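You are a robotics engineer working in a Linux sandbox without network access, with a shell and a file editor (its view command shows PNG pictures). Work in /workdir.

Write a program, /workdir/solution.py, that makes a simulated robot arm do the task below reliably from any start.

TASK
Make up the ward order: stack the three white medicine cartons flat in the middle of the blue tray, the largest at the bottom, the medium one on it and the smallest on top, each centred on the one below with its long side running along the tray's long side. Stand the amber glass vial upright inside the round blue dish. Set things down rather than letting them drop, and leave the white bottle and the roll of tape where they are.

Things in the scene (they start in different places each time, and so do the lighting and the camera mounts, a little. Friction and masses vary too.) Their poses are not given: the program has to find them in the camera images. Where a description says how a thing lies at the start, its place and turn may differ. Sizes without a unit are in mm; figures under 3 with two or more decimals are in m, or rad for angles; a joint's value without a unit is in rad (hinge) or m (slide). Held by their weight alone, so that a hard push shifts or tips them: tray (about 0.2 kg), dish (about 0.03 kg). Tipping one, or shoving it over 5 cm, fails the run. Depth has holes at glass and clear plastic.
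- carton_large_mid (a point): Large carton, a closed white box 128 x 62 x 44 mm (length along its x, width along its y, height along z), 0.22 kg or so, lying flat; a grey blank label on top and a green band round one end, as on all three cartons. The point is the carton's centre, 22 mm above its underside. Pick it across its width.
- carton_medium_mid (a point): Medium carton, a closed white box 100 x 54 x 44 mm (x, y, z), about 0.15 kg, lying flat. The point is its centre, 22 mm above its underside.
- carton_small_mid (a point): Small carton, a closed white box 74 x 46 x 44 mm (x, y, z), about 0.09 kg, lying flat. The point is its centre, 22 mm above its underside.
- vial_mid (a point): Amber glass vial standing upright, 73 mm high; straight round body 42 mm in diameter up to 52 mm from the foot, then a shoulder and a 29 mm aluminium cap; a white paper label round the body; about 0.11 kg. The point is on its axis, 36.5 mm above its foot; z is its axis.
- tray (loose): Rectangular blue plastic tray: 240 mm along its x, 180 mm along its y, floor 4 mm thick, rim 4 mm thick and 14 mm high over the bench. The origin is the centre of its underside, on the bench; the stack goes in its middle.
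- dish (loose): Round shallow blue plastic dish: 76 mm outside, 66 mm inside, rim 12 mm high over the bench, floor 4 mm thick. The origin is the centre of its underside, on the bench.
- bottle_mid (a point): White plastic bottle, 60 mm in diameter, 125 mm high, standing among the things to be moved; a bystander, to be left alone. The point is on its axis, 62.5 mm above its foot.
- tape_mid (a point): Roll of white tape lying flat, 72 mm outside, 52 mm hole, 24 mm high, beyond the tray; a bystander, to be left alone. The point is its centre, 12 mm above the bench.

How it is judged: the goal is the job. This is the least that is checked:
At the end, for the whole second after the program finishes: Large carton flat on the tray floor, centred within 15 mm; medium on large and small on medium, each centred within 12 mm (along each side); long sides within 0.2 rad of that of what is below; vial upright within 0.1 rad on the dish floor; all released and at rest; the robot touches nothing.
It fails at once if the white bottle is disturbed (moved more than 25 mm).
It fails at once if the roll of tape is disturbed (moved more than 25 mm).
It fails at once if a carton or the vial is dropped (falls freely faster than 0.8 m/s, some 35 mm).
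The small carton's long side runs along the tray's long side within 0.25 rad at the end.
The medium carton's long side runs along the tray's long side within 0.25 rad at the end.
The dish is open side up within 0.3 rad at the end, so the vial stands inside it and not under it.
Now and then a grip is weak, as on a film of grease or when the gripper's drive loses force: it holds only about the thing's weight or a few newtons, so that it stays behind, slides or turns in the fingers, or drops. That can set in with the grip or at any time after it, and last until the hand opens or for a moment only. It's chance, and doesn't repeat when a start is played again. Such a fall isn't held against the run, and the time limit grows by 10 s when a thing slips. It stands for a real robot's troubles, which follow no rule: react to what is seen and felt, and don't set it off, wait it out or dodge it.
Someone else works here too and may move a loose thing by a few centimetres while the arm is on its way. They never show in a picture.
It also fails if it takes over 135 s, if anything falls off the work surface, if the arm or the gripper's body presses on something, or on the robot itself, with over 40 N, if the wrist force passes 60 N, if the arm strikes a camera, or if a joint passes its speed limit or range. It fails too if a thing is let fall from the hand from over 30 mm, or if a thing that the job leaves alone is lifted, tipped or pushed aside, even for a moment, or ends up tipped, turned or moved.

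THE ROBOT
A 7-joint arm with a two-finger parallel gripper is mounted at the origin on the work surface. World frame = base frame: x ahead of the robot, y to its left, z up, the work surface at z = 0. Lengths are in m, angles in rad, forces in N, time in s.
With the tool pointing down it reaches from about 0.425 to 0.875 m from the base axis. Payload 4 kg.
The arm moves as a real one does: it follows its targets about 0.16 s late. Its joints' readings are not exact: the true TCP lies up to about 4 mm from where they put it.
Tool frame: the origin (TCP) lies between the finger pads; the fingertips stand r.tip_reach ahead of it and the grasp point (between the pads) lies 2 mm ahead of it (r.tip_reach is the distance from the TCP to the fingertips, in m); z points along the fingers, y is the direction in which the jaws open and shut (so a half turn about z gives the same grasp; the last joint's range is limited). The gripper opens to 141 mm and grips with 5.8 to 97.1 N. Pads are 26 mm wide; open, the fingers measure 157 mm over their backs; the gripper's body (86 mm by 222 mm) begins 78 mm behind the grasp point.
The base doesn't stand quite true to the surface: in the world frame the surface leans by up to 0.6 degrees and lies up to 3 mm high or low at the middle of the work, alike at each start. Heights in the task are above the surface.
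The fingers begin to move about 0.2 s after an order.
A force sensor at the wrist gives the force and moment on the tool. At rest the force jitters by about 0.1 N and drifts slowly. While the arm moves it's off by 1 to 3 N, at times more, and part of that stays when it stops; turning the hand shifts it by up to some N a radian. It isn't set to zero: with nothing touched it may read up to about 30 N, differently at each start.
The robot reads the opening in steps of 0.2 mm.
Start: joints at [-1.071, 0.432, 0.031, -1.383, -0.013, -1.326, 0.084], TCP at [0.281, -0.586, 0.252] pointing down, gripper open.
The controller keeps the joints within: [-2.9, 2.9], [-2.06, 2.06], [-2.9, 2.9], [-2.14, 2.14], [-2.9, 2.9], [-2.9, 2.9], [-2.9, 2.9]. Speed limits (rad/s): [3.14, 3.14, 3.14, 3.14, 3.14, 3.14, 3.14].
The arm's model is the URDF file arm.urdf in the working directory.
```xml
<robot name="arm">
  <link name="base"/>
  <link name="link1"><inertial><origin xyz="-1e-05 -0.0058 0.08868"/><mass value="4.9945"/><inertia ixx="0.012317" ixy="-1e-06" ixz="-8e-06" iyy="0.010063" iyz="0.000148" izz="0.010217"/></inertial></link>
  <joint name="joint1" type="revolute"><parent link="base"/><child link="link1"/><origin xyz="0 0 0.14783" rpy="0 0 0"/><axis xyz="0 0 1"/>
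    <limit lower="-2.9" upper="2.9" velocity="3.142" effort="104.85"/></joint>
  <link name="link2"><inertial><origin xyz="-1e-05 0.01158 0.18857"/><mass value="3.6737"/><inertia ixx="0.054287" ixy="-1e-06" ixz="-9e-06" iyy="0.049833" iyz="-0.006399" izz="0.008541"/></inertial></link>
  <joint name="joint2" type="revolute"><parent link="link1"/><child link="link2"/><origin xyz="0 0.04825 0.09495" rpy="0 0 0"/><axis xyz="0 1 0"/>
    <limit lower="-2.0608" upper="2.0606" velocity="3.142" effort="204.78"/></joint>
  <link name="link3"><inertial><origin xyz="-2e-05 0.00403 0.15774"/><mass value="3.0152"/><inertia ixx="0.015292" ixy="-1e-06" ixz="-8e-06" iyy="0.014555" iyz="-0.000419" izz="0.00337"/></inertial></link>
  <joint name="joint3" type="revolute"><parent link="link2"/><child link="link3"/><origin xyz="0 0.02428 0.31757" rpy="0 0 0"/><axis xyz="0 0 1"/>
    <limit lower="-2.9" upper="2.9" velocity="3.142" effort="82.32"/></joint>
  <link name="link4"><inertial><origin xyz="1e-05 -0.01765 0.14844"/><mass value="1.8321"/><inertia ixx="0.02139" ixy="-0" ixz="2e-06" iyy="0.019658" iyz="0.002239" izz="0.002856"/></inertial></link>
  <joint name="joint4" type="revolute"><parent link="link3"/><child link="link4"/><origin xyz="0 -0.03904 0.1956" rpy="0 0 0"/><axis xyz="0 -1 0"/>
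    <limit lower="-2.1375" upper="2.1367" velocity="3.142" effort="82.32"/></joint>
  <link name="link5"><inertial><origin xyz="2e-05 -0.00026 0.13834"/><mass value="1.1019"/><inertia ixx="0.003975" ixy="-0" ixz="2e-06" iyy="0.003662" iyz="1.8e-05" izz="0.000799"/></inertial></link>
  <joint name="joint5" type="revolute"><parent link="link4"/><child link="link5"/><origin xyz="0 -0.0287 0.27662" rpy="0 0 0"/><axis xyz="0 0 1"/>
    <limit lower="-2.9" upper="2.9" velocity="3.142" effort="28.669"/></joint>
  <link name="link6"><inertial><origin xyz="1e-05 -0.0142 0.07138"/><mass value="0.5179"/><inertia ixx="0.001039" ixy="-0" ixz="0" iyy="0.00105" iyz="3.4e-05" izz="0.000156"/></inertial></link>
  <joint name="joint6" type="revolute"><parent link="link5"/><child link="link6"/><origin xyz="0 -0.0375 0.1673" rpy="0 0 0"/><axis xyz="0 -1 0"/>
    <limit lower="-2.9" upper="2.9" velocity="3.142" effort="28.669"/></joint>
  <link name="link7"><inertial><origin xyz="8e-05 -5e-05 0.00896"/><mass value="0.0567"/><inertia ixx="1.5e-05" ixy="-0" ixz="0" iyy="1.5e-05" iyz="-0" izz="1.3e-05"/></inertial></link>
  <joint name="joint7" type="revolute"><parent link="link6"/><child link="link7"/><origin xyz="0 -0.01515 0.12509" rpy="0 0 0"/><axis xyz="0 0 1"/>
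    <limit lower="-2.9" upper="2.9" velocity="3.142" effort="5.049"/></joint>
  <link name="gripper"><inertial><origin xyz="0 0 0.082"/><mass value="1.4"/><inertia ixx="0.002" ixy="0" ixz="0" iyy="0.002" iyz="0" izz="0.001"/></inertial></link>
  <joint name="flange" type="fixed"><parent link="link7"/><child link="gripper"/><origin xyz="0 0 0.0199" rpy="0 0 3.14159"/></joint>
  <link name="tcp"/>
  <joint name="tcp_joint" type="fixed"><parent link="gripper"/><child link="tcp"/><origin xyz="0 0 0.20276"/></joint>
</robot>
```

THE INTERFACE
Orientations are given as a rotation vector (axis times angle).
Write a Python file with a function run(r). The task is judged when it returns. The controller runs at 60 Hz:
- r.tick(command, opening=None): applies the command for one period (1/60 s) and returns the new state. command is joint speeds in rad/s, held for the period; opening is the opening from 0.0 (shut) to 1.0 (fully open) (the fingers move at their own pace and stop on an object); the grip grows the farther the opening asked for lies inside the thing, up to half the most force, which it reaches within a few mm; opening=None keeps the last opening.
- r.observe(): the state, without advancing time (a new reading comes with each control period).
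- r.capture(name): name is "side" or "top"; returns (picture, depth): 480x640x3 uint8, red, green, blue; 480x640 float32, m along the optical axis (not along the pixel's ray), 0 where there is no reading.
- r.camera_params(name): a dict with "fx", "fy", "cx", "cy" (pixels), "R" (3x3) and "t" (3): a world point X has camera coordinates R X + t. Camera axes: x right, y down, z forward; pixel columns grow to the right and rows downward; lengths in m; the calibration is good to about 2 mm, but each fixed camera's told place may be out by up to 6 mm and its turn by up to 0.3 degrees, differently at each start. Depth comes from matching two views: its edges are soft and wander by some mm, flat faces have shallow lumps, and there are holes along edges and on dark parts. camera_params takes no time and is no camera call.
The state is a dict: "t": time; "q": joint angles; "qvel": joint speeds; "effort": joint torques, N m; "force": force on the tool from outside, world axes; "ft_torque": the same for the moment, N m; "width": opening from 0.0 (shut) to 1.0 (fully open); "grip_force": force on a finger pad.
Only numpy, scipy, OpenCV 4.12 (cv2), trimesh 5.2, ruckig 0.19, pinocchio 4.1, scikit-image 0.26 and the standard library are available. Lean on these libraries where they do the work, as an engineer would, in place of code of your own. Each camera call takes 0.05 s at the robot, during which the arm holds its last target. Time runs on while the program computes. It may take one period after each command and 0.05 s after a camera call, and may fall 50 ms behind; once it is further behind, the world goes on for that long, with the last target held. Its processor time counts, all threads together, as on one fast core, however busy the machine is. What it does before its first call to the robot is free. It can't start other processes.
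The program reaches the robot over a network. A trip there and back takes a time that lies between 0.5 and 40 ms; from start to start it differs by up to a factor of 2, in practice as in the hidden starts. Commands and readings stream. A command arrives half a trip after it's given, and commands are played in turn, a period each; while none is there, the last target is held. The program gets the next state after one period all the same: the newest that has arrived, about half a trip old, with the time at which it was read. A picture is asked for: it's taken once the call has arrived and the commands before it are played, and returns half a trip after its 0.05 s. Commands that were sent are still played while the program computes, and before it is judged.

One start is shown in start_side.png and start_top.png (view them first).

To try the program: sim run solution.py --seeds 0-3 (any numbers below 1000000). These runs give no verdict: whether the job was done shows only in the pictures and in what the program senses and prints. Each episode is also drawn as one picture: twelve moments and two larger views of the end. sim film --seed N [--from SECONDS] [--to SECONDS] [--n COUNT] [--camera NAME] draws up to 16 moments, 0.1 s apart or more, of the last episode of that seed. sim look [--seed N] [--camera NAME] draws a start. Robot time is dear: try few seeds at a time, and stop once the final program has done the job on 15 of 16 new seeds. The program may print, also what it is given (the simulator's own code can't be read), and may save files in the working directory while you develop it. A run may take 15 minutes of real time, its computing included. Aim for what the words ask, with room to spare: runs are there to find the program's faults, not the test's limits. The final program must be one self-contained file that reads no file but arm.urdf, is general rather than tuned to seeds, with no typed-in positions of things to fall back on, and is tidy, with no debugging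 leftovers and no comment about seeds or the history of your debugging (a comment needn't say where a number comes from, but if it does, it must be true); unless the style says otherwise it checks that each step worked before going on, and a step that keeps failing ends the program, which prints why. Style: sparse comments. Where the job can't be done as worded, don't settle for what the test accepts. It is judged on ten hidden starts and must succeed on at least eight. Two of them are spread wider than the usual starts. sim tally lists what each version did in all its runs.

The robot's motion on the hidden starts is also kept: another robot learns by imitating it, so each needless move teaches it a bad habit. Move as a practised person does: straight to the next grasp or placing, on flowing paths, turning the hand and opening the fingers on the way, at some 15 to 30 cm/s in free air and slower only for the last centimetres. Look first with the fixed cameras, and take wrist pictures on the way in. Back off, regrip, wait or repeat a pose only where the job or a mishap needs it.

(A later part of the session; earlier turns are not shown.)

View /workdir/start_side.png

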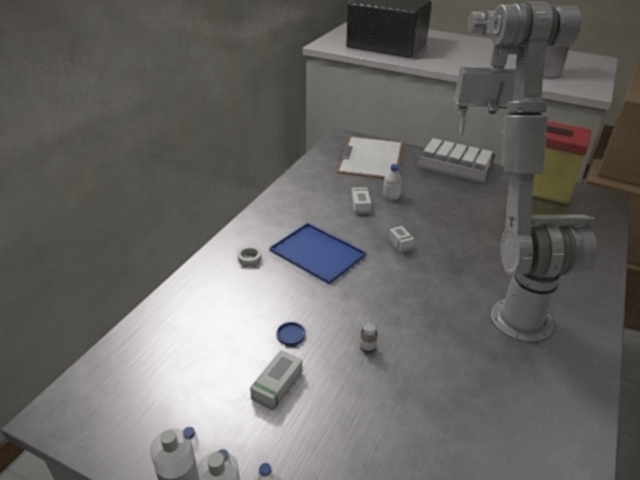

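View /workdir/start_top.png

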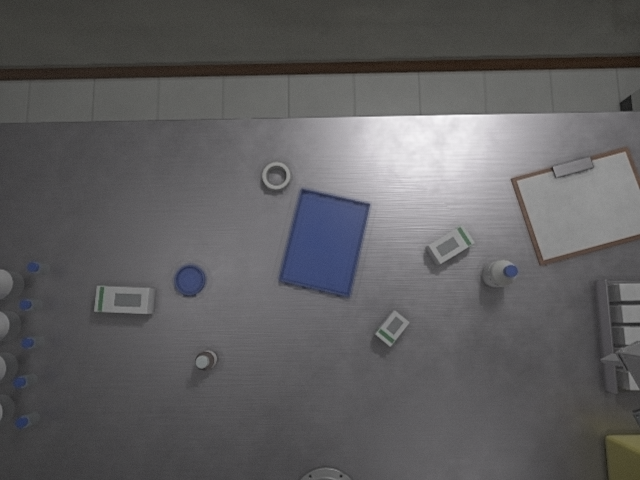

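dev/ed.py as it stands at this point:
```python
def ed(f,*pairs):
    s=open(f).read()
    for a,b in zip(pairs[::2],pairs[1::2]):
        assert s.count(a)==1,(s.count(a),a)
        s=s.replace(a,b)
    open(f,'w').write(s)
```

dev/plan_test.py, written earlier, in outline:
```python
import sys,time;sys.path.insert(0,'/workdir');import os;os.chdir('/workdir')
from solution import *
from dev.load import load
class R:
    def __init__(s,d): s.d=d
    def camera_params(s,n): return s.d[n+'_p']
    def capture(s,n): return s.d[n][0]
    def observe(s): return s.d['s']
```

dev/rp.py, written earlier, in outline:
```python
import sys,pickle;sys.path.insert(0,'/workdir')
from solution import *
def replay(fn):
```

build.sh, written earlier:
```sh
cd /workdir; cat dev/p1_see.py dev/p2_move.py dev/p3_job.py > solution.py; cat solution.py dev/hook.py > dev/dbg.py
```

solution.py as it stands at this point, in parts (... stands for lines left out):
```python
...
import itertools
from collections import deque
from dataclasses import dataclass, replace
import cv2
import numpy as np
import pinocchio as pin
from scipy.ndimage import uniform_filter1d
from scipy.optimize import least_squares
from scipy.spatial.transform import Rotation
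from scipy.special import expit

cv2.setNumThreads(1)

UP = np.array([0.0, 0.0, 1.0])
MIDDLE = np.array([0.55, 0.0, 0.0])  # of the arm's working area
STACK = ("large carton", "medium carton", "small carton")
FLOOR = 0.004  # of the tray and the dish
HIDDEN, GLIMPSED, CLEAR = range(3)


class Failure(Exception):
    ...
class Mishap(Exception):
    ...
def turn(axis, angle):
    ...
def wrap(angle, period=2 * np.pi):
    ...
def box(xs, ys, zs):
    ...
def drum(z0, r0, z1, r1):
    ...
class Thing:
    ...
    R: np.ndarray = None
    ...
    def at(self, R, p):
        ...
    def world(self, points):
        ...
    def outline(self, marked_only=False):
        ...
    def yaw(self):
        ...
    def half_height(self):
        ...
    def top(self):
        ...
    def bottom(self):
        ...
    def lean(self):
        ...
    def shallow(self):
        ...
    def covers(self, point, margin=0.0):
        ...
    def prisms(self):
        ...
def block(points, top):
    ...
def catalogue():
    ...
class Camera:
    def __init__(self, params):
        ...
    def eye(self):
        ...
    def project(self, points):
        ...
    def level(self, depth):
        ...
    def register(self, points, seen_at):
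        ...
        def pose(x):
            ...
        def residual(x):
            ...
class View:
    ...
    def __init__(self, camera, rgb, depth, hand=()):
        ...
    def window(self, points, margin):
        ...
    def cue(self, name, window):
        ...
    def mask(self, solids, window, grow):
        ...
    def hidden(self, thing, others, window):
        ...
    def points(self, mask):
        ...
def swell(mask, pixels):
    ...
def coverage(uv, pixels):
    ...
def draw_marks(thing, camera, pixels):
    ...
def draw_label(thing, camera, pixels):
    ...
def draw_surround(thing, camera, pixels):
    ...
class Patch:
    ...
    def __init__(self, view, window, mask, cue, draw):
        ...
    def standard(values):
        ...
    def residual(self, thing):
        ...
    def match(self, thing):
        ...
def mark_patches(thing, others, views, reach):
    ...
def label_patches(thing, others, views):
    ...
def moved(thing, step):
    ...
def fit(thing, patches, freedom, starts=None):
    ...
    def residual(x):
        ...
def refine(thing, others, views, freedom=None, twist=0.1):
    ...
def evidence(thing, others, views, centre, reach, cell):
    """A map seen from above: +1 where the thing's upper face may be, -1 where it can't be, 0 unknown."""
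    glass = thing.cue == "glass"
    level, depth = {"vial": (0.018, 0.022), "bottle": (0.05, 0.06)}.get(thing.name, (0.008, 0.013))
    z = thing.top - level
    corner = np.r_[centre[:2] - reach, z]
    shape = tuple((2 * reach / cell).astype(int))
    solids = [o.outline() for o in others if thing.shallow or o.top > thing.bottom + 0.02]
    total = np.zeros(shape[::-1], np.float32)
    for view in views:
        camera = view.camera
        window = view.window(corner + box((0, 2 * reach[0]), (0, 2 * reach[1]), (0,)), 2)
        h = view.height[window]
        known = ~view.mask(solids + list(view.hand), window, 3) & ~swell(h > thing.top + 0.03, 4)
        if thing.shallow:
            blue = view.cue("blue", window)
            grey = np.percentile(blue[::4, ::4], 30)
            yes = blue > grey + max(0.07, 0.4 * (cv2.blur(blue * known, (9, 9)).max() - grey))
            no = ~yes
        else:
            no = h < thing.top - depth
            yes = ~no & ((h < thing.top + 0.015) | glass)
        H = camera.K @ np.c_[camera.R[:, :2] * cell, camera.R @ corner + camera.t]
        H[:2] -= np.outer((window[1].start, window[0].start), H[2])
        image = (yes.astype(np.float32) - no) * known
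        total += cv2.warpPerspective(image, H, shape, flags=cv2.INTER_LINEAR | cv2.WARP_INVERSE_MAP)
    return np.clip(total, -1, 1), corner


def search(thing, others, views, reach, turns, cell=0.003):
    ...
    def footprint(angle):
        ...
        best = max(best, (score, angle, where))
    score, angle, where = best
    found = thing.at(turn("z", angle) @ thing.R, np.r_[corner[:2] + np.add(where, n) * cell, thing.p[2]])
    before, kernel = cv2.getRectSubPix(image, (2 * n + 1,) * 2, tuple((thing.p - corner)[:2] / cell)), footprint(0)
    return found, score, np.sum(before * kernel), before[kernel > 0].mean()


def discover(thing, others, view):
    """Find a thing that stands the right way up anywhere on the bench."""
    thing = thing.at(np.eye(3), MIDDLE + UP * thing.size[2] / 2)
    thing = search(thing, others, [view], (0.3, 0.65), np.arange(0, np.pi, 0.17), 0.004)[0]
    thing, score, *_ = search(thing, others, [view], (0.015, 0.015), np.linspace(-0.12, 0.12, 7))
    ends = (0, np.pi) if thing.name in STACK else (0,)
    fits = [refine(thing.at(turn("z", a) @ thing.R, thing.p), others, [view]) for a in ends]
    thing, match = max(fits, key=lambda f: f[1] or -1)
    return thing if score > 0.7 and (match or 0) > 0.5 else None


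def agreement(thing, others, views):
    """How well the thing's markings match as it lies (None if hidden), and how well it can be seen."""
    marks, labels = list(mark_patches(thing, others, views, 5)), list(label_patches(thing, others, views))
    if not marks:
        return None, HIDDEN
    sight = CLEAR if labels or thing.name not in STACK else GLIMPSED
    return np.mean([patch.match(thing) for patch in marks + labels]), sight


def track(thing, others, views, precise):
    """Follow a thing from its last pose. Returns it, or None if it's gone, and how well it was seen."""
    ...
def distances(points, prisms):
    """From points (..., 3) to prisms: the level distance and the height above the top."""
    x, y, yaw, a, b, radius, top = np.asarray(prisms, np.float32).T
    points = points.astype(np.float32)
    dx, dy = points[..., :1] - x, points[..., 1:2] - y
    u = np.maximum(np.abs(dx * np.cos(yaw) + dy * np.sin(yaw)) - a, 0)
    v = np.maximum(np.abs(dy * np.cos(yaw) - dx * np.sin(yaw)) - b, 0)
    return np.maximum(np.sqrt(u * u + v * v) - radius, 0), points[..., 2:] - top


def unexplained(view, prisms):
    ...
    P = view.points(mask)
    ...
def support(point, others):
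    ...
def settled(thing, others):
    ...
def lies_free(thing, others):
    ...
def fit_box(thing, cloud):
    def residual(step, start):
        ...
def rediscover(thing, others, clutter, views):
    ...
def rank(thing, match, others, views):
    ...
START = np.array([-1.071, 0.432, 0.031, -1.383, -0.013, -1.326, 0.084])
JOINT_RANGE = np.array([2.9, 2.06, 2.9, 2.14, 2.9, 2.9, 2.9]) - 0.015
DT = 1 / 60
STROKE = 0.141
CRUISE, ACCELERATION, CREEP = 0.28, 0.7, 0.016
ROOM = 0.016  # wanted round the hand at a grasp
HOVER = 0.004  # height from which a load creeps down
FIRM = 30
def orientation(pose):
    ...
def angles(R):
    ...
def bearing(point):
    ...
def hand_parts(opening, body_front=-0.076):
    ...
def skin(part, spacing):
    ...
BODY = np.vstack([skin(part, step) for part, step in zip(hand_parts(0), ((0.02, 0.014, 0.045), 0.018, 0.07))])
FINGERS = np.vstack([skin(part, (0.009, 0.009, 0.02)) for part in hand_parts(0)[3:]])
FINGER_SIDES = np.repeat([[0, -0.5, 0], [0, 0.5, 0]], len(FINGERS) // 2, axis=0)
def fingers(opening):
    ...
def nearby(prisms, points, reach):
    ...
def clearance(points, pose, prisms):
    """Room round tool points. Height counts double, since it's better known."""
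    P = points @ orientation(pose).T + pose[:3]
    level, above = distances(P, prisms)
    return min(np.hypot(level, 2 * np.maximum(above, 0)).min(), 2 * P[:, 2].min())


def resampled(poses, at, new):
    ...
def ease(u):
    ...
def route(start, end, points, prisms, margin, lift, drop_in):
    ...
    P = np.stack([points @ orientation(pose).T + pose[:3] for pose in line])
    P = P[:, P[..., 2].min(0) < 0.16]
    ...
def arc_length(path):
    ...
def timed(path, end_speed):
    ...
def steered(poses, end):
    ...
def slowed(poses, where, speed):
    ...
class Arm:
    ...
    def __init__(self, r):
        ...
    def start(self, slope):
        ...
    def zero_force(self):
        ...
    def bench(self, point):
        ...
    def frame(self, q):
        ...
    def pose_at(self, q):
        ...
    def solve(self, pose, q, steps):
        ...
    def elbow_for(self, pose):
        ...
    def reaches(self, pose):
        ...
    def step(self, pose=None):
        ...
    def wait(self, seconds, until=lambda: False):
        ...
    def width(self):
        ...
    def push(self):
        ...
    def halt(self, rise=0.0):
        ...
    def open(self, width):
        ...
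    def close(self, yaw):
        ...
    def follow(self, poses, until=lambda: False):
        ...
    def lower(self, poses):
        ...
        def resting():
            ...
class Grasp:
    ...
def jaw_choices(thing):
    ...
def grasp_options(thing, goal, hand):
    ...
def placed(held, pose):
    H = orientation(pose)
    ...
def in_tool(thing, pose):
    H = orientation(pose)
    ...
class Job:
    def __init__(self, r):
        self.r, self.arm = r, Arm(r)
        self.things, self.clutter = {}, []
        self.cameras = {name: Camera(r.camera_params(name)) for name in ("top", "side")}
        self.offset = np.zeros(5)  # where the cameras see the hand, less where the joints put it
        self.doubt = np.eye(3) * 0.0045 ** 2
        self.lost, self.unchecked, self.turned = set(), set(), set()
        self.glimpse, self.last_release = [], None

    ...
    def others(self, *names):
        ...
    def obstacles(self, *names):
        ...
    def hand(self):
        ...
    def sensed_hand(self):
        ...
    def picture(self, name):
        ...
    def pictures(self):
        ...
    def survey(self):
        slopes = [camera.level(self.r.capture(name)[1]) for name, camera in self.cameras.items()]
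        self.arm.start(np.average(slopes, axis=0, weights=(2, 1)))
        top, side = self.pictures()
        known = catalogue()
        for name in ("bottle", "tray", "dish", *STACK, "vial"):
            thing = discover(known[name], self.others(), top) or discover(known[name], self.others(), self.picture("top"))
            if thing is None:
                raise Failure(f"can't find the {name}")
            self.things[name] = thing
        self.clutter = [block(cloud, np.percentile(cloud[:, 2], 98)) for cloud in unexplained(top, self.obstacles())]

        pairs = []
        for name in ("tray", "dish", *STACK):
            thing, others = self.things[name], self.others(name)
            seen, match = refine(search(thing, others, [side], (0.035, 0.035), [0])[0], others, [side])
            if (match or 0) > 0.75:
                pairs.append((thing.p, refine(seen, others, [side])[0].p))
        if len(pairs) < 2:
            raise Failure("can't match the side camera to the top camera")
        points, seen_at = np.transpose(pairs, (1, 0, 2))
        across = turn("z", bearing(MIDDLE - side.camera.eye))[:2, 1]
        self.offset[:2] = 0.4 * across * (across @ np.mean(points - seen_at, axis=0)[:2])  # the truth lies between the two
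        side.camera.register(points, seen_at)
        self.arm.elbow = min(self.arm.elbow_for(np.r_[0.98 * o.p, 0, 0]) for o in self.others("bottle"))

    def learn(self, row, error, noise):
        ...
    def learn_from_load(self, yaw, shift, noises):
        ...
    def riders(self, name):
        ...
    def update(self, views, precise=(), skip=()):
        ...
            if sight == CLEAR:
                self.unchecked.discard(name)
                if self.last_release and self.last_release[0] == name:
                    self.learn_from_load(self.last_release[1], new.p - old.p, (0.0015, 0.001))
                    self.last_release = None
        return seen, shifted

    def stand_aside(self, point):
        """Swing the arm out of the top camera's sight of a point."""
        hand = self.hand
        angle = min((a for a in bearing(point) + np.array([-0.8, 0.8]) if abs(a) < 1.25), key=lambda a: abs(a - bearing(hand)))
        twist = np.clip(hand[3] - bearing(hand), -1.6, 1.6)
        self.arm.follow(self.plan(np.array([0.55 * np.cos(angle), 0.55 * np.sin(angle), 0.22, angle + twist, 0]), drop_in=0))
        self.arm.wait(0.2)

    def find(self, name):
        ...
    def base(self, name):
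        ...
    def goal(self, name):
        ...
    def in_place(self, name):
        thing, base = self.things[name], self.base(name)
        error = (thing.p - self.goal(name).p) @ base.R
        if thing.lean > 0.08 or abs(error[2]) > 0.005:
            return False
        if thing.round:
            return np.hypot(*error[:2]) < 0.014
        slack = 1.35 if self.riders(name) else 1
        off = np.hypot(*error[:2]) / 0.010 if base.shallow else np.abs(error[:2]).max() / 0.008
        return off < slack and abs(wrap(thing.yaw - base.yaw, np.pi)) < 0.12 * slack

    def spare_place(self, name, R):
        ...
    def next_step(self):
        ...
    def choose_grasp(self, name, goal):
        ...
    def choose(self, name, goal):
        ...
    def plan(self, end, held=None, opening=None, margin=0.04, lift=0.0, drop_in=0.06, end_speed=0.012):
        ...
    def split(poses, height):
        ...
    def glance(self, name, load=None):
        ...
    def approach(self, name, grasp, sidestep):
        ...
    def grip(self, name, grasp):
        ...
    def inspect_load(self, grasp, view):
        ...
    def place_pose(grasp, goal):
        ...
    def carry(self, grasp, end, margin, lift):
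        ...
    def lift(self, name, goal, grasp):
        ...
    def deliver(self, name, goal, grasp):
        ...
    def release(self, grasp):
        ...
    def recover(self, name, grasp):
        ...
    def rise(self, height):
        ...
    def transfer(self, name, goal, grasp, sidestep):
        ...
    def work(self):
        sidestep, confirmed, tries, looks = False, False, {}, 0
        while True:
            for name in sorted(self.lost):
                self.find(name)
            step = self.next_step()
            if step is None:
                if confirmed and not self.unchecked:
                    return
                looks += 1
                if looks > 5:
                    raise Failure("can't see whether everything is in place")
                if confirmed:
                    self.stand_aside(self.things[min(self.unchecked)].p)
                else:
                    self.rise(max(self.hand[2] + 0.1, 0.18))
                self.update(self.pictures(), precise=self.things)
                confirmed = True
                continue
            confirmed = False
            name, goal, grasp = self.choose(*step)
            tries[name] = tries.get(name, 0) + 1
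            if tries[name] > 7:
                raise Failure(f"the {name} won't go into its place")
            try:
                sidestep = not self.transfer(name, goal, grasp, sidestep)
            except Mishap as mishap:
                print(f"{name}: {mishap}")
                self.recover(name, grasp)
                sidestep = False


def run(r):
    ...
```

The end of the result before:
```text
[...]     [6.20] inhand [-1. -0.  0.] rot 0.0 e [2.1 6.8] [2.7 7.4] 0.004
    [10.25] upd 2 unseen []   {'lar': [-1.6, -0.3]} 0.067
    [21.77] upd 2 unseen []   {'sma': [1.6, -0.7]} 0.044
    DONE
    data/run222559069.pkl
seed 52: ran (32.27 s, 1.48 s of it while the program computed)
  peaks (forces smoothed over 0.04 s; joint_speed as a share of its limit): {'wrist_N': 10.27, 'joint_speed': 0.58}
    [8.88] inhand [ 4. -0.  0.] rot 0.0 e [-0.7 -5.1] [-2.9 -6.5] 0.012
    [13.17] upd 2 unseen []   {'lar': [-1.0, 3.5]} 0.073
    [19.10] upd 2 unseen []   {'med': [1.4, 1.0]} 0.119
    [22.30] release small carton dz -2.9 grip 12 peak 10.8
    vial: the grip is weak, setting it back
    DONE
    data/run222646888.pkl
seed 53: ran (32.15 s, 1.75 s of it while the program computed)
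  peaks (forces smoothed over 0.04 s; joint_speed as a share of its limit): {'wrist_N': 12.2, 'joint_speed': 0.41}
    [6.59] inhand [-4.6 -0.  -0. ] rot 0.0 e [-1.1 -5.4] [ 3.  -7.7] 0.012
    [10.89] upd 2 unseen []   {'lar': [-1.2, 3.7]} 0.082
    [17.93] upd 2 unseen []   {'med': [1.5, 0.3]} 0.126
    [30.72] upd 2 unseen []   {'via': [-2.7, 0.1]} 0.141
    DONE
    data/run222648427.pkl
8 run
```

```bash
cd /workdir; cat > dev/th.py <<'E'
import os,sys,time
pre='numpy' in sys.modules
import numpy as np
def run(r):
    a=np.random.rand(300000,3);t=time.process_time(),time.thread_time()
    for i in range(20): a@np.eye(3)
    print(pre,{k:v for k,v in os.environ.items() if 'THREAD' in k},time.process_time()-t[0],time.thread_time()-t[1])
E
sim run dev/th.py --seeds 0 | tail -3
cat > dev/plot.py <<'E'
import sys,pickle;sys.path.insert(0,'/workdir')
from solution import *
a=Arm(None);ims=[]
for f in sys.argv[1:]:
    L=pickle.load(open(f,'rb'))[0];t=np.array([l[0]['t'] for l in L]);P=np.array([a.pose_at(l[0]['q']) for l in L]);k=np.r_[True,np.diff(t)>1e-4];t,P=t[k],P[k]
    v=np.linalg.norm(np.gradient(P[:,:3],t,axis=0),axis=1);w=np.array([l[0]['width'] for l in L])[k]
    im=np.full((380,1900,3),255,'u1')
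    for y in(.1,.2,.3): im[int(370-y*1000)]=200
    for x in range(34): im[:,x*55]=230
    for y,c in((v,(0,0,255)),(P[:,2],(255,0,0)),(w*.141,(0,160,0))): cv2.polylines(im,[np.c_[t*55,370-y*1000].astype('i4')],0,c,1,16)
    im2=np.full((330,1900,3),255,'u1');cv2.polylines(im2,[np.c_[600-P[:,1]*950,320-P[:,2]*950].astype('i4')],0,(0,0,0),1,16);cv2.polylines(im2,[np.c_[1550-P[:,1]*550,480-P[:,0]*550].astype('i4')],0,(0,0,0),1,16)
    ims+=[im,im2]
cv2.imwrite('dev/a.png',np.vstack(ims))
E
python3 dev/plot.py data/run222387396.pkl data/run222559069.pkl; ls -t pics | head -3
```

View /workdir/dev/a.png

```text
  printed:
    True {'OPENBLAS_NUM_THREADS': '1', 'OPENCV_FOR_THREADS_NUM': '1', 'OMP_NUM_THREADS': '1'} 0.06396588299999995 0.06340562100000002
1 run
film_60_53.png
film_60_52.png
film_60_51.png
```

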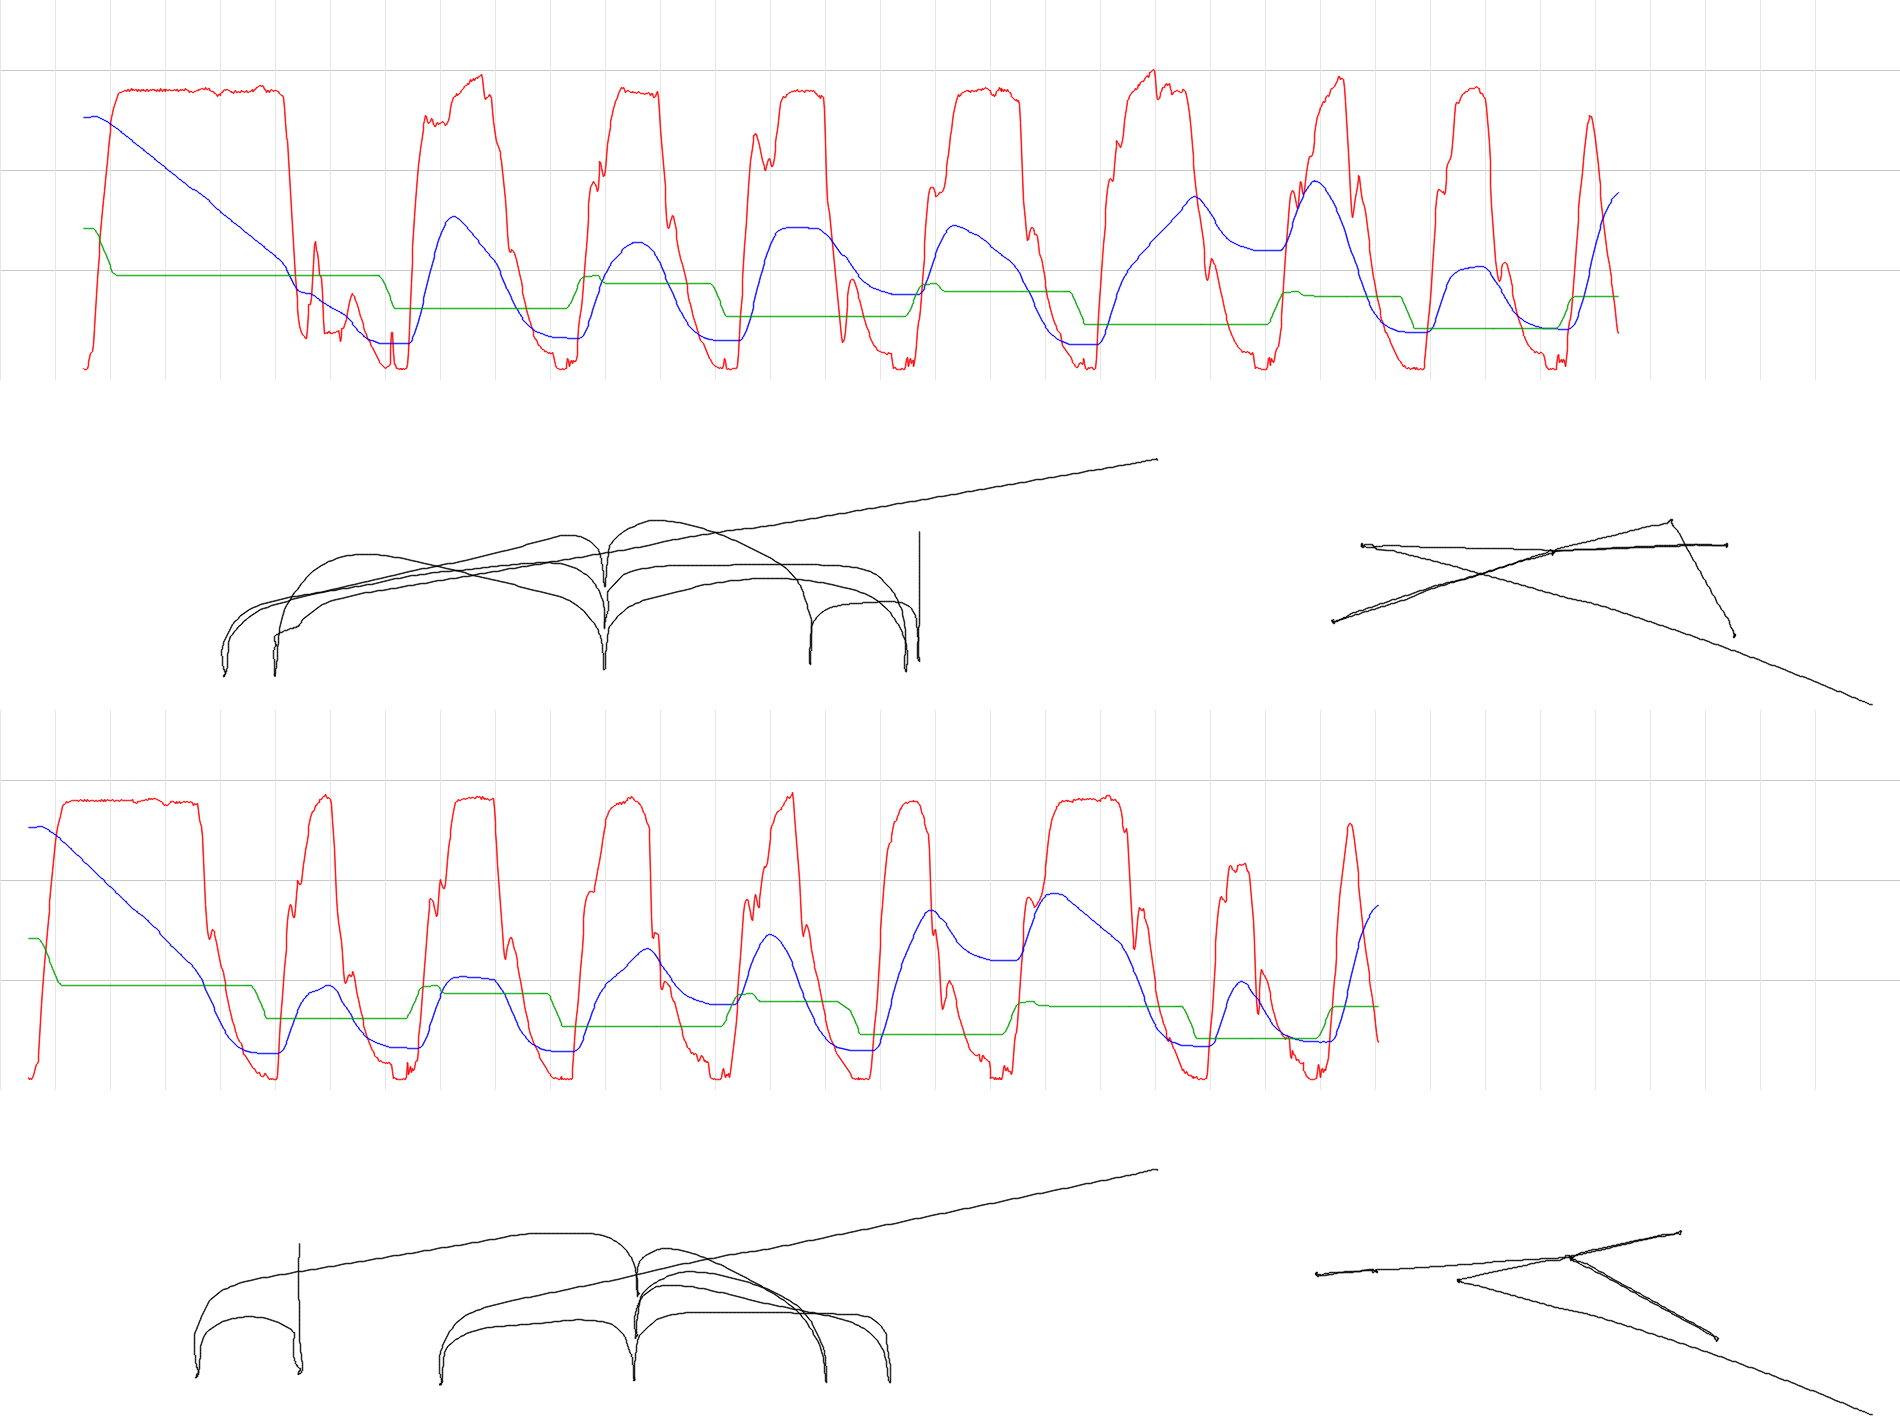

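```bash
cd /workdir/dev; python3 - <<'E'
from ed import ed
s=open('p1_see.py').read()
a=s.index('def discover(');b=s.index('def agreement(')
s=s[:a]+'''def discover(thing, others, view):
    """Find a thing that stands the right way up anywhere on the bench."""
    thing = thing.at(np.eye(3), MIDDLE + UP * thing.size[2] / 2)
    ends = (0, np.pi) if thing.name in STACK else (0,)
    tried, best, most = [], None, 0.55
    while len(tried) < 3 and most < 0.88:
        guess = search(thing, others + tried, [view], (0.3, 0.66), np.arange(0, np.pi, 0.2), 0.005)[0]
        guess, score, *_ = search(guess, others, [view], (0.015, 0.015), np.linspace(-0.15, 0.15, 7))
        tried.append(guess)
        for angle in ends if score > 0.6 else ():
            found, match = refine(guess.at(turn("z", angle) @ guess.R, guess.p), others, [view])
            if (match or 0) > most:
                best, most = found, match
    return best


'''+s[b:]
open('p1_see.py','w').write(s)
ed('p1_see.py','np.asarray(prisms, np.float32).T','np.asarray(prisms, np.float32).reshape(-1, 7).T',
'''    solids = [o.outline() for o in others if thing.shallow or o.top > thing.bottom + 0.02]''','''    solids = [o.outline() for o in others if thing.shallow or o.top > thing.bottom + 0.02]''',
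'\ncv2.setNumThreads(1)\n','')
ed('p2_move.py','''    return min(np.hypot(level, 2 * np.maximum(above, 0)).min(), 2 * P[:, 2].min())''','''    return np.hypot(level, 2 * np.maximum(above, 0)).min(initial=2 * P[:, 2].min())''')
ed('p3_job.py','np.hypot(*error[:2]) < 0.014','np.hypot(*error[:2]) < 0.012','tries[name] > 7','tries[name] > 8',
'''                if confirmed:
                    self.stand_aside(self.things[min(self.unchecked)].p)
''','''                if confirmed or "dish" in self.unchecked and not self.in_side_view("dish"):
                    self.stand_aside(self.things[min(self.unchecked)].p)
''',
'''    def stand_aside(''','''    def in_side_view(self, name):
        return any(mark_patches(self.things[name], self.others(name), [self.first_side_view], 5))

    def stand_aside(''',
'''        side.camera.register(points, seen_at)
''','''        side.camera.register(points, seen_at)
        self.first_side_view = side
''','self.glimpse, self.last_release = [], None','self.glimpse, self.first_side_view, self.last_release = [], None, None')
E
sh build.sh; cat > d_test.py <<'E'
from plan_test import *
import glob
from rp import replay
t=time.process_time();J=list(jobs());print('survey',(time.process_time()-t)/len(J),[round(min(refine(x,j.others(n),[j.picture('top')])[1] for n,x in j.things.items()),2) for j in J])
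E
OMP_NUM_THREADS=1 python3 d_test.py; cd ..; sed -n '/^# -* the job/,$p' solution.py; awk 'length>125' solution.py | wc -l; python3 -m pyflakes solution.py
```

```text
survey 3.4081590086249998 [0.93, 0.95, 0.92, 0.95, 0.92, 0.93, 0.92, 0.94, 0.94, 0.93, 0.95, 0.93, 0.93, 0.89, 0.94, 0.93]
# ---------------------------------------------------------------- the job

@dataclass
class Grasp:
    pick: np.ndarray
    place: np.ndarray
    width: float
    opening: float
    room: float
    held: Thing  # in the tool frame


def jaw_choices(thing):
    """The thing as the jaws will square it, with the jaw direction, the width and a cost."""
    if thing.round and thing.lean < 0.1:
        for yaw in np.arange(0, 2 * np.pi, np.pi / 12):
            yield turn("z", yaw), yaw, thing.size[0], 0
    elif thing.round:
        yaw = bearing(thing.R[:, 2])
        for flip in (0, np.pi):
            yield turn("z", yaw) @ turn("y", thing.lean), yaw + flip, thing.size[0], 0
    else:
        for k, cost in ((1, 0), (0, 2.5), (2, 2.5)):
            axis = thing.R[:, k]
            if abs(axis[2]) < 0.6:
                R = Rotation.align_vectors(axis * (1, 1, 0), axis)[0].as_matrix() @ thing.R
                for side in (-1, 1):
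                    yield R, bearing(axis) + side * np.pi / 2, thing.size[k], cost


def grasp_options(thing, goal, hand):
    """Ways to take the thing to the goal, the least awkward first."""
    upright = thing.round and thing.lean < 0.1
    shifts = [0] if upright else [d for d in (0, -0.01, 0.01, -0.02, 0.02, -0.03, 0.03) if abs(d) < thing.size[0] / 4]
    rises = [0] if upright else [0.006, 0.011] + [thing.half_height - 0.03] * bool(thing.half_height > 0.045)
    tilts = np.radians([0, -15, 15, -30, 30] if upright else [0, -15, 15, -30, 30, -45, 45, -60, 60])
    ways = np.array(list(itertools.product(shifts, rises, tilts)))
    spins = np.arange(0, 2 * np.pi, np.pi / 12 if thing.round else np.pi)
    goals = [turn("z", spin) @ goal.R for spin in spins]
    at_pick, at_place = bearing(thing.p), bearing(goal.p)
    pairs = []
    for R, yaw, width, cost in jaw_choices(thing):
        yaw = at_pick + wrap(yaw - at_pick)
        in_thing = R.T @ orientation((0, 0, 0, yaw, 0))
        for G in goals:
            at_goal = G @ in_thing
            if abs(at_goal[2, 1]) < 0.05:
                end_yaw, pitch = angles(at_goal)
                end_yaw = at_place + wrap(end_yaw - at_place)
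                twist = max(abs(yaw - at_pick), abs(end_yaw - at_place))
                if twist < 2.55:
                    turning = 0.3 * (abs(yaw - hand[3]) + abs(end_yaw - yaw)) + 0.05 * twist ** 2
                    pairs.append((cost + turning, pitch, R, G, yaw, end_yaw, width))
    if not pairs:
        return
    cost, pitch = np.array([pair[:2] for pair in pairs]).T[..., None]
    steepest = np.maximum(np.abs(ways[:, 2]), np.abs(ways[:, 2] + pitch))
    cost = cost + 25 * np.abs(ways[:, 0]) + 40 * ways[:, 1] + 2.5 * steepest + 100 * (steepest > 1.1)
    for i, j in zip(*np.unravel_index(np.argsort(cost, axis=None), cost.shape)):
        if cost[i, j] > 100:
            return
        _, pitch, R, G, yaw, end_yaw, width = pairs[i]
        shift, rise, tilt = ways[j]
        offset = turn("z", yaw) @ (shift, 0, rise)
        pick = np.r_[thing.p + offset, yaw, tilt]
        place = np.r_[goal.p + G @ R.T @ offset, end_yaw, tilt + pitch]
        H = orientation(pick)
        yield cost[i, j], pick, place, width, thing.at(H.T @ R, -offset @ H)


def placed(held, pose):
    H = orientation(pose)
    return held.at(H @ held.R, H @ held.p + pose[:3])


def in_tool(thing, pose):
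    H = orientation(pose)
    return thing.at(H.T @ thing.R, (thing.p - pose[:3]) @ H)


class Job:
    def __init__(self, r):
        self.r, self.arm = r, Arm(r)
        self.things, self.clutter = {}, []
        self.cameras = {name: Camera(r.camera_params(name)) for name in ("top", "side")}
        self.offset = np.zeros(5)  # where the cameras see the hand, less where the joints put it
        self.doubt = np.eye(3) * 0.0045 ** 2
        self.lost, self.unchecked, self.turned = set(), set(), set()
        self.glimpse, self.first_side_view, self.last_release = [], None, None

    # -- what is where

    def others(self, *names):
        return [thing for name, thing in self.things.items() if name not in names and name not in self.lost]

    def obstacles(self, *names):
        return self.clutter + [prism for thing in self.others(*names) for prism in thing.prisms()]

    @property
    def hand(self):
        return self.arm.pose + self.offset

    @property
    def sensed_hand(self):
        return self.arm.pose_at(self.arm.state["q"]) + self.offset

    def picture(self, name):
        before = self.r.observe()
        rgb, depth = self.r.capture(name)
        after = self.r.observe()
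        share = np.clip((after["t"] - 0.05 - before["t"]) / max(after["t"] - before["t"], 1e-3), 0, 1)
        pose = self.arm.pose_at(before["q"] + share * (after["q"] - before["q"])) + self.offset
        parts = [box(*part) @ orientation(pose).T + pose[:3] for part in hand_parts(after["width"] * STROKE, -0.088)]
        view = View(self.cameras[name], rgb, depth, parts)
        view.hand_pose = pose
        return view

    def pictures(self):
        return [self.picture("top"), self.picture("side")]

    def survey(self):
        slopes = [camera.level(self.r.capture(name)[1]) for name, camera in self.cameras.items()]
        self.arm.start(np.average(slopes, axis=0, weights=(2, 1)))
        top, side = self.pictures()
        known = catalogue()
        for name in ("bottle", "tray", "dish", *STACK, "vial"):
            thing = discover(known[name], self.others(), top) or discover(known[name], self.others(), self.picture("top"))
            if thing is None:
                raise Failure(f"can't find the {name}")
            self.things[name] = thing
        self.clutter = [block(cloud, np.percentile(cloud[:, 2], 98)) for cloud in unexplained(top, self.obstacles())]

        pairs = []
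        for name in ("tray", "dish", *STACK):
            thing, others = self.things[name], self.others(name)
            seen, match = refine(search(thing, others, [side], (0.035, 0.035), [0])[0], others, [side])
            if (match or 0) > 0.75:
                pairs.append((thing.p, refine(seen, others, [side])[0].p))
        if len(pairs) < 2:
            raise Failure("can't match the side camera to the top camera")
        points, seen_at = np.transpose(pairs, (1, 0, 2))
        across = turn("z", bearing(MIDDLE - side.camera.eye))[:2, 1]
        self.offset[:2] = 0.4 * across * (across @ np.mean(points - seen_at, axis=0)[:2])  # the truth lies between the two
        side.camera.register(points, seen_at)
        self.first_side_view = side
        self.arm.elbow = min(self.arm.elbow_for(np.r_[0.98 * o.p, 0, 0]) for o in self.others("bottle"))

    def learn(self, row, error, noise):
        """Kalman update from error = row . (offset x, offset y, the load's shift along the pads)."""
        spread = row @ self.doubt @ row + noise ** 2
        if error ** 2 > 12 * spread:
            return np.zeros(3)
        gain = self.doubt @ row / spread
        self.doubt -= np.outer(gain, row @ self.doubt)
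        self.offset[:2] += gain[:2] * error
        return gain * error

    def learn_from_load(self, yaw, shift, noises):
        """Learn from a load seen off by shift. Returns its shift along the pads."""
        u, v, _ = turn("z", yaw).T
        change = self.learn(v, v @ shift, noises[1])
        return (change + self.learn(u + UP, u @ shift - (u + UP) @ change, noises[0]))[2]

    def riders(self, name):
        base = self.things[name]
        return [o for o in self.others(name) if not o.shallow and base.covers(o.p) and o.p[2] > base.top]

    def update(self, views, precise=(), skip=()):
        """Bring the things up to date. Returns the names of those seen and of those that have moved."""
        seen, shifted = set(), set()
        for name in ("tray", "dish", "bottle", *STACK[::-1], "vial"):
            if name in skip or name in self.lost:
                continue
            old, riders = self.things[name], [o for o in self.riders(name) if o.name not in skip]
            if riders and name in STACK:
                continue
            new, sight = track(old, self.others(name), views, name in precise or name in self.unchecked)
            if new is None:
                self.lost.add(name)
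                shifted.add(name)
                continue
            far = np.linalg.norm(new.p - old.p) > 0.008 or not old.round and abs(wrap(new.yaw - old.yaw)) > 0.2
            if far:
                shifted.add(name)
            if far or name in self.unchecked and not old.shallow:
                self.things[name] = new
            if far and name == "tray":
                for rider in riders:
                    self.things[rider.name] = rider.at(new.R @ old.R.T @ rider.R, new.world((rider.p - old.p) @ old.R))
            if sight != HIDDEN:
                seen.add(name)
            if sight == CLEAR:
                self.unchecked.discard(name)
                if self.last_release and self.last_release[0] == name:
                    self.learn_from_load(self.last_release[1], new.p - old.p, (0.0015, 0.001))
                    self.last_release = None
        return seen, shifted

    def in_side_view(self, name):
        return any(mark_patches(self.things[name], self.others(name), [self.first_side_view], 5))

    def stand_aside(self, point):
        """Swing the arm out of the top camera's sight of a point."""
        hand = self.hand
        angle = min((a for a in bearing(point) + np.array([-0.8, 0.8]) if abs(a) < 1.25), key=lambda a: abs(a - bearing(hand)))
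        twist = np.clip(hand[3] - bearing(hand), -1.6, 1.6)
        self.arm.follow(self.plan(np.array([0.55 * np.cos(angle), 0.55 * np.sin(angle), 0.22, angle + twist, 0]), drop_in=0))
        self.arm.wait(0.2)

    def find(self, name):
        thing = self.things[name]
        for attempt in range(3):
            if attempt:
                self.stand_aside(thing.p if attempt == 1 else self.hand)
            views = self.pictures()
            others = self.others(name)
            if thing.shallow or name == "bottle":
                found = discover(thing, others, views[0])
            elif attempt:
                found = rediscover(thing, others, self.clutter, views)
            else:
                found, sight = track(settled(thing, others), others, views, True)
                found, match = refine(settled(found, others), others, views) if sight == CLEAR else (None, None)
                if (match or 0) < (0.65 if thing.round else 0.78) or not lies_free(found, others):
                    found = None
            if found is not None:
                self.things[name] = found
                self.lost.discard(name)
                self.update(views, precise=self.things, skip=[name])
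                return
        raise Failure(f"can't find the {name} any more")

    # -- what is to be done

    def base(self, name):
        return self.things["dish" if name == "vial" else ("tray", *STACK)[STACK.index(name)]]

    def goal(self, name):
        thing, base, tray = self.things[name], self.base(name), self.things["tray"]
        yaw = tray.yaw + (0 if thing.round else wrap(base.yaw - tray.yaw, np.pi) / 2)
        return thing.at(turn("z", yaw), np.r_[base.p[:2], support(base.p, [base]) + thing.size[2] / 2])

    def in_place(self, name):
        thing, base = self.things[name], self.base(name)
        error = (thing.p - self.goal(name).p) @ base.R
        if thing.lean > 0.08 or abs(error[2]) > 0.005:
            return False
        if thing.round:
            return np.hypot(*error[:2]) < 0.012
        slack = 1.35 if self.riders(name) else 1
        off = np.hypot(*error[:2]) / 0.010 if base.shallow else np.abs(error[:2]).max() / 0.008
        return off < slack and abs(wrap(thing.yaw - base.yaw, np.pi)) < 0.12 * slack

    def spare_place(self, name, R):
        thing = self.things[name].at(R, self.things[name].p)
        spots = box(np.arange(0.3, 0.72, 0.02), np.arange(-0.5, 0.51, 0.02), [thing.half_height])
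        spots = spots[np.abs(np.hypot(*spots[:, :2].T) - 0.6) < 0.1]
        room = np.minimum(distances(spots, self.obstacles(name))[0].min(1), 0.13)
        return thing.at(R, spots[np.argmax(5 * room - np.linalg.norm(spots - thing.p, axis=1))])

    def next_step(self):
        """The thing to move next and a function that gives its goal, or None."""
        pending = [name for name in (*STACK, "vial") if not self.in_place(name)]
        if not pending:
            return None
        name = pending[0]
        in_the_way = self.riders(name) + [o for o in self.riders(self.base(name).name) if o.name != name]
        if in_the_way:
            name = max(in_the_way, key=lambda o: o.top).name
        thing = self.things[name]
        if in_the_way or thing.lean > 2.2:
            R = settled(thing, []).R
            spot = self.spare_place(name, R if in_the_way else R @ turn("x" if thing.size[0] < 0.12 else "y", np.pi / 2))
            return name, lambda: spot
        return name, lambda: self.goal(name)

    def choose_grasp(self, name, goal):
        thing = self.things[name]
        prisms = nearby(self.obstacles(name), np.array([thing.p, goal.p]), 0.3)
        best, least = None, 12
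        for cost, pick, place, width, held in itertools.islice(grasp_options(thing, goal, self.hand), 700):
            if cost >= least:
                break
            body = min(clearance(BODY, pose, prisms + placed(held, pose).prisms()) for pose in (pick, place))
            if cost + 10 * (1 - min(body / ROOM, 1)) ** 2 >= least:
                continue
            for gap in (ROOM, 0.012, 0.009, 0.006):
                opening = width + 2 * gap
                room = min(body, gap, *(clearance(fingers(opening), pose, prisms) for pose in (pick, place)))
                total = cost + 10 * (1 - room / ROOM) ** 2
                if opening < STROKE and room > 0.003 and total < least:
                    if not all(self.arm.reaches(pose - self.offset) for pose in (pick, place)):
                        break
                    best, least = Grasp(pick, place, width, opening, room, held), total
                if room == gap and opening < STROKE:
                    break
        return best

    def choose(self, name, goal):
        """Where a neighbour crowds the grasp and could be put in its own place first, do that first."""
        thing, grasp = self.things[name], self.choose_grasp(name, goal())
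        if grasp is None or grasp.room < 0.008:
            loose = [o for o in self.others(name, "tray", "dish", "bottle") if not self.in_place(o.name)
                     and distances(thing.outline(), o.prisms())[0].min() < 0.03]
            for other in loose:
                spot = self.spare_place(other.name, other.R)
                aim = (lambda: self.goal("vial")) if other.round else (lambda: spot)
                instead = self.choose_grasp(other.name, aim())
                if instead and instead.room > (grasp.room + 0.003 if grasp else 0):
                    return other.name, aim, instead
        if grasp and (grasp.room > 0.008 or thing.lean < 0.5 or name in self.turned):
            return name, goal, grasp
        # No one grasp suits both ends: set it down somewhere free, and regrasp.
        self.turned.add(name)
        for R, angle in itertools.product((goal().R, settled(thing, []).R), (0.8, -0.8, 2.4)):
            spot = self.spare_place(name, turn("z", angle) @ R)
            instead = self.choose_grasp(name, spot)
            if instead and instead.room > (grasp.room + 0.003 if grasp else 0):
                return name, lambda: spot, instead
        if grasp is None:
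            raise Failure(f"there is no room to grasp the {name}")
        return name, goal, grasp

    # -- doing it

    def plan(self, end, held=None, opening=None, margin=0.04, lift=0.0, drop_in=0.06, end_speed=0.012):
        points = [BODY, fingers(self.arm.width), fingers(opening or self.arm.opening)]
        if held:
            points.append(held.world(skin(np.outer(held.size, (-0.5, 0.5)), 0.018)))
        prisms = self.obstacles(held.name) if held else self.obstacles()
        return timed(route(self.hand, end, np.vstack(points), prisms, margin, lift, drop_in), end_speed) - self.offset

    @staticmethod
    def split(poses, height):
        above = np.nonzero(poses[:, 2] > poses[-1, 2] + height)[0]
        return np.split(poses, [above[-1] + 1 if len(above) else 0])

    def glance(self, name, load=None):
        """A last look at a thing and its neighbours on the way in. Returns whether it was seen,
        and whether any has moved."""
        target = self.things[name]
        skip = [o.name for o in self.others(name) if o.name in self.unchecked or np.linalg.norm(o.p - target.p) > 0.25]
        self.glimpse = []
        for camera in ("side", "top"):
            self.glimpse.append(self.picture(camera))
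            if load:
                self.things[load.name] = placed(load, self.glimpse[-1].hand_pose)
            seen, shifted = self.update(self.glimpse, [name], skip + [load.name] if load else skip)
            if name in seen or shifted:
                break
        return name in seen, bool(shifted)

    def approach(self, name, grasp, sidestep):
        """Bring the open fingers round the thing. Returns False if things have moved meanwhile."""
        arm, top = self.arm, self.things[name].top
        arm.elbow = min(arm.elbow_for(grasp.pick), arm.elbow_for(grasp.place))
        poses = self.plan(grasp.pick, opening=grasp.opening, margin=0.02 if sidestep else 0.04, drop_in=0.05)
        way, descent = self.split(poses, top - grasp.pick[2] + 0.03)
        rising = int(np.argmax(way[:, 2] > arm.pose[2] + 0.04)) if len(way) and arm.pose[2] < 0.2 else 0
        arm.follow(way[:rising])
        arm.opening = grasp.opening
        arm.follow(way[rising:])
        arm.wait(1, lambda: abs(arm.width - grasp.opening) < 0.012)
        seen = False
        if not sidestep or len(way) * DT > 1:
            seen, shifted = self.glance(name)
            if shifted:
                return False
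        descent = steered(descent, grasp.pick - self.offset)
        if not seen:  # the fingertips might land on it
            near = np.abs(descent[:, 2] - top - 0.017) < 0.009
            descent = slowed(descent, near, 0.035)
        arm.follow(descent[:-4])
        arm.opening = grasp.width - 0.008
        arm.follow(descent[-4:])
        return True

    def grip(self, name, grasp):
        """Check on everything else while the fingers close, and feel where the thing is."""
        arm, views = self.arm, self.pictures()
        felt = arm.close(grasp.pick[3])
        u, v, _ = turn("z", grasp.pick[3]).T
        askew = np.ptp(self.things[name].outline() @ v) - grasp.width  # it squares up once it is lifted
        if not -0.004 < arm.width - grasp.width < askew + 0.005:
            raise Mishap("the fingers closed on something of the wrong width")
        base = self.base(name).name
        fresh = base in self.unchecked and base in STACK
        self.update(views, skip=[name])
        self.update(self.glimpse, skip=set(self.things) - self.unchecked | {name})
        if self.lost or fresh and not self.in_place(base):
            raise Mishap("something else needs attention first")

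        thing = placed(grasp.held, grasp.pick)
        if felt is not None and askew < 0.002:
            self.learn(v, v @ (thing.p - self.sensed_hand[:3]) - felt, 0.002)
        carry = np.array([[1, 0, 0], [0, 1, 0], -u])
        self.doubt = carry @ self.doubt @ carry.T + np.diag([0, 0, 0.002 ** 2])
        self.last_release = None
        pose = np.r_[self.sensed_hand[:3], grasp.pick[3:]]
        self.things[name] = thing.at(thing.R, thing.p - v * (v @ (thing.p - pose[:3])))
        grasp.held = in_tool(self.things[name], pose)
        grasp.pick = self.hand
        arm.loaded = True

    def inspect_load(self, grasp, view):
        """A load shows up against the tray: see how it sits in the fingers, and where the hand truly is."""
        pose = view.hand_pose
        thing = placed(grasp.held, pose)
        window = view.window(thing.outline(), 8)
        mask = view.mask([thing.outline()], window, 6) & view.mask([self.things["tray"].outline()], window, -3)
        mask &= ~view.hidden(thing, self.others(thing.name), window)
        if mask.sum() < 300:
            return
        u, v, _ = turn("z", pose[3]).T
        freedom = np.c_[[0.006 * u, 0.005 * v], np.zeros((2, 3))]
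        starts = itertools.product((-1.5, 0, 1.5), repeat=2)
        seen, match = fit(thing, [Patch(view, window, mask, "blue", draw_surround)], freedom, np.array(list(starts)))
        if match > 0.88:
            along = self.learn_from_load(pose[3], seen.p - thing.p, (0.002, 0.0025))
            grasp.held = in_tool(thing.at(thing.R, thing.p + along * u), pose)

    @staticmethod
    def place_pose(grasp, goal):
        """The planned hand pose, corrected so that it puts the load on the goal."""
        pose = grasp.place.copy()
        if not goal.round:
            k = int(np.argmin(np.abs(goal.R[2]) + (0, 0.1, 0.2)))
            pose[3] += wrap(bearing(goal.R[:, k]) - bearing(placed(grasp.held, pose).R[:, k]), np.pi)
        pose[:3] += goal.p - placed(grasp.held, pose).p
        return pose

    def carry(self, grasp, end, margin, lift):
        poses = self.plan(end + (0, 0, HOVER, 0, 0), grasp.held, None, margin, lift, 1.5 * margin, CREEP)
        return self.split(poses, 0.03)

    def lift(self, name, goal, grasp):
        """Grip and set off; if the grip gives way at once, put the thing back and grip again.
        Returns the end pose and the rest of the way."""
        arm = self.arm
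        for _ in range(4):
            self.grip(name, grasp)
            end = self.place_pose(grasp, goal())
            way, descent = self.carry(grasp, end, 0.04, 0.06)
            start = arm.pose
            clear = int(np.argmax(np.r_[np.linalg.norm(way[:, :3] - start[:3], axis=1) > 0.055, True]))
            squared = arm.width < grasp.width + 0.002
            if not arm.follow(way[:clear], lambda: squared and arm.state["grip_force"] < FIRM / 2):
                return end, way[clear:], descent
            print(f"{name}: the grip is weak, setting it back")
            arm.halt(0.003)
            back = np.linspace(arm.pose, start, int(np.linalg.norm((start - arm.pose)[:3]) / (0.04 * DT)) + 8)
            if arm.follow(back, lambda: arm.push[2] > 5):
                arm.halt()
            arm.loaded, arm.opening = False, grasp.opening
            arm.open(grasp.width + 0.004)
            arm.follow(np.linspace(arm.pose, start, 10))
            arm.opening = grasp.width - 0.008
        raise Mishap("the grip keeps giving way")

    def deliver(self, name, goal, grasp):
        arm, base = self.arm, self.base(name).name
        end, way, descent = self.lift(name, goal, grasp)
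        arm.opening = min(arm.width, grasp.width - 0.00015) - 0.00035  # half force: the pads give before the wrist does
        for _ in range(4):
            arm.follow(way)
            self.glance(base, grasp.held)
            if self.lost:
                raise Mishap(f"the {min(self.lost)} is gone from its place")
            if base == "tray":
                self.inspect_load(grasp, self.glimpse[0])
            change = self.place_pose(grasp, goal()) - end
            end = end + change
            if np.linalg.norm(change[:3]) < 0.018 and np.abs(change[3:]).max() < 0.12:
                arm.lower(steered(descent, end + (0, 0, HOVER, 0, 0) - self.offset))
                return
            arm.elbow = arm.elbow_for(end)
            way, descent = self.carry(grasp, end, 0.025, 0)
        raise Mishap("its place keeps moving")

    def release(self, grasp):
        arm, name = self.arm, grasp.held.name
        arm.loaded, arm.opening = False, grasp.opening
        arm.open(grasp.width + 0.001)
        self.things[name] = settled(placed(grasp.held, self.sensed_hand), self.others(name))
        self.unchecked = {n for n in self.unchecked | {name} if n not in STACK or not self.riders(n)}
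        if name == "vial":
            self.unchecked.add("dish")
        self.last_release = (name, self.hand[3]) if name in STACK else None

    def recover(self, name, grasp):
        """After a mishap: set down what is still held, open the fingers and rise clear."""
        arm = self.arm
        if arm.loaded:
            grasp.place = np.r_[self.hand[:4], grasp.place[4]]
            spot = self.spare_place(name, settled(placed(grasp.held, grasp.place), []).R)
            try:
                arm.lower(np.vstack(self.carry(grasp, self.place_pose(grasp, spot), 0.04, 0.02)))
            except Mishap:
                if arm.loaded:
                    raise
            self.release(grasp)
        arm.opening = grasp.opening
        arm.open(grasp.width + 0.004)
        self.rise(self.things[name].top + 0.06)
        self.lost.add(name)
        self.unchecked.discard(name)
        self.last_release = None

    def rise(self, height):
        if height > self.hand[2] + 0.01:
            self.arm.follow(timed(np.linspace(self.arm.pose, np.r_[self.arm.pose[:2], height, self.arm.pose[3:]], 40), 0.05))
        self.arm.wait(0.15)

    def transfer(self, name, goal, grasp, sidestep):
        if not self.approach(name, grasp, sidestep):
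            return False
        try:
            self.deliver(name, goal, grasp)
        except Mishap:
            load = placed(grasp.held, self.sensed_hand)
            if np.linalg.norm((load.p - self.things[name].p)[:2]) > 0.04:
                self.things[name] = settled(load, self.others(name))
            raise
        self.release(grasp)
        return True

    def work(self):
        sidestep, confirmed, tries, looks = False, False, {}, 0
        while True:
            for name in sorted(self.lost):
                self.find(name)
            step = self.next_step()
            if step is None:
                if confirmed and not self.unchecked:
                    return
                looks += 1
                if looks > 5:
                    raise Failure("can't see whether everything is in place")
                if confirmed or "dish" in self.unchecked and not self.in_side_view("dish"):
                    self.stand_aside(self.things[min(self.unchecked)].p)
                else:
                    self.rise(max(self.hand[2] + 0.1, 0.18))
                self.update(self.pictures(), precise=self.things)
                confirmed = True
                continue
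            confirmed = False
            name, goal, grasp = self.choose(*step)
            tries[name] = tries.get(name, 0) + 1
            if tries[name] > 8:
                raise Failure(f"the {name} won't go into its place")
            try:
                sidestep = not self.transfer(name, goal, grasp, sidestep)
            except Mishap as mishap:
                print(f"{name}: {mishap}")
                self.recover(name, grasp)
                sidestep = False


def run(r):
    try:
        job = Job(r)
        job.survey()
        job.work()
        print("done: cartons stacked, vial in the dish")
    except (Failure, Mishap) as failure:
        print(f"stopped: {failure}")
1
```

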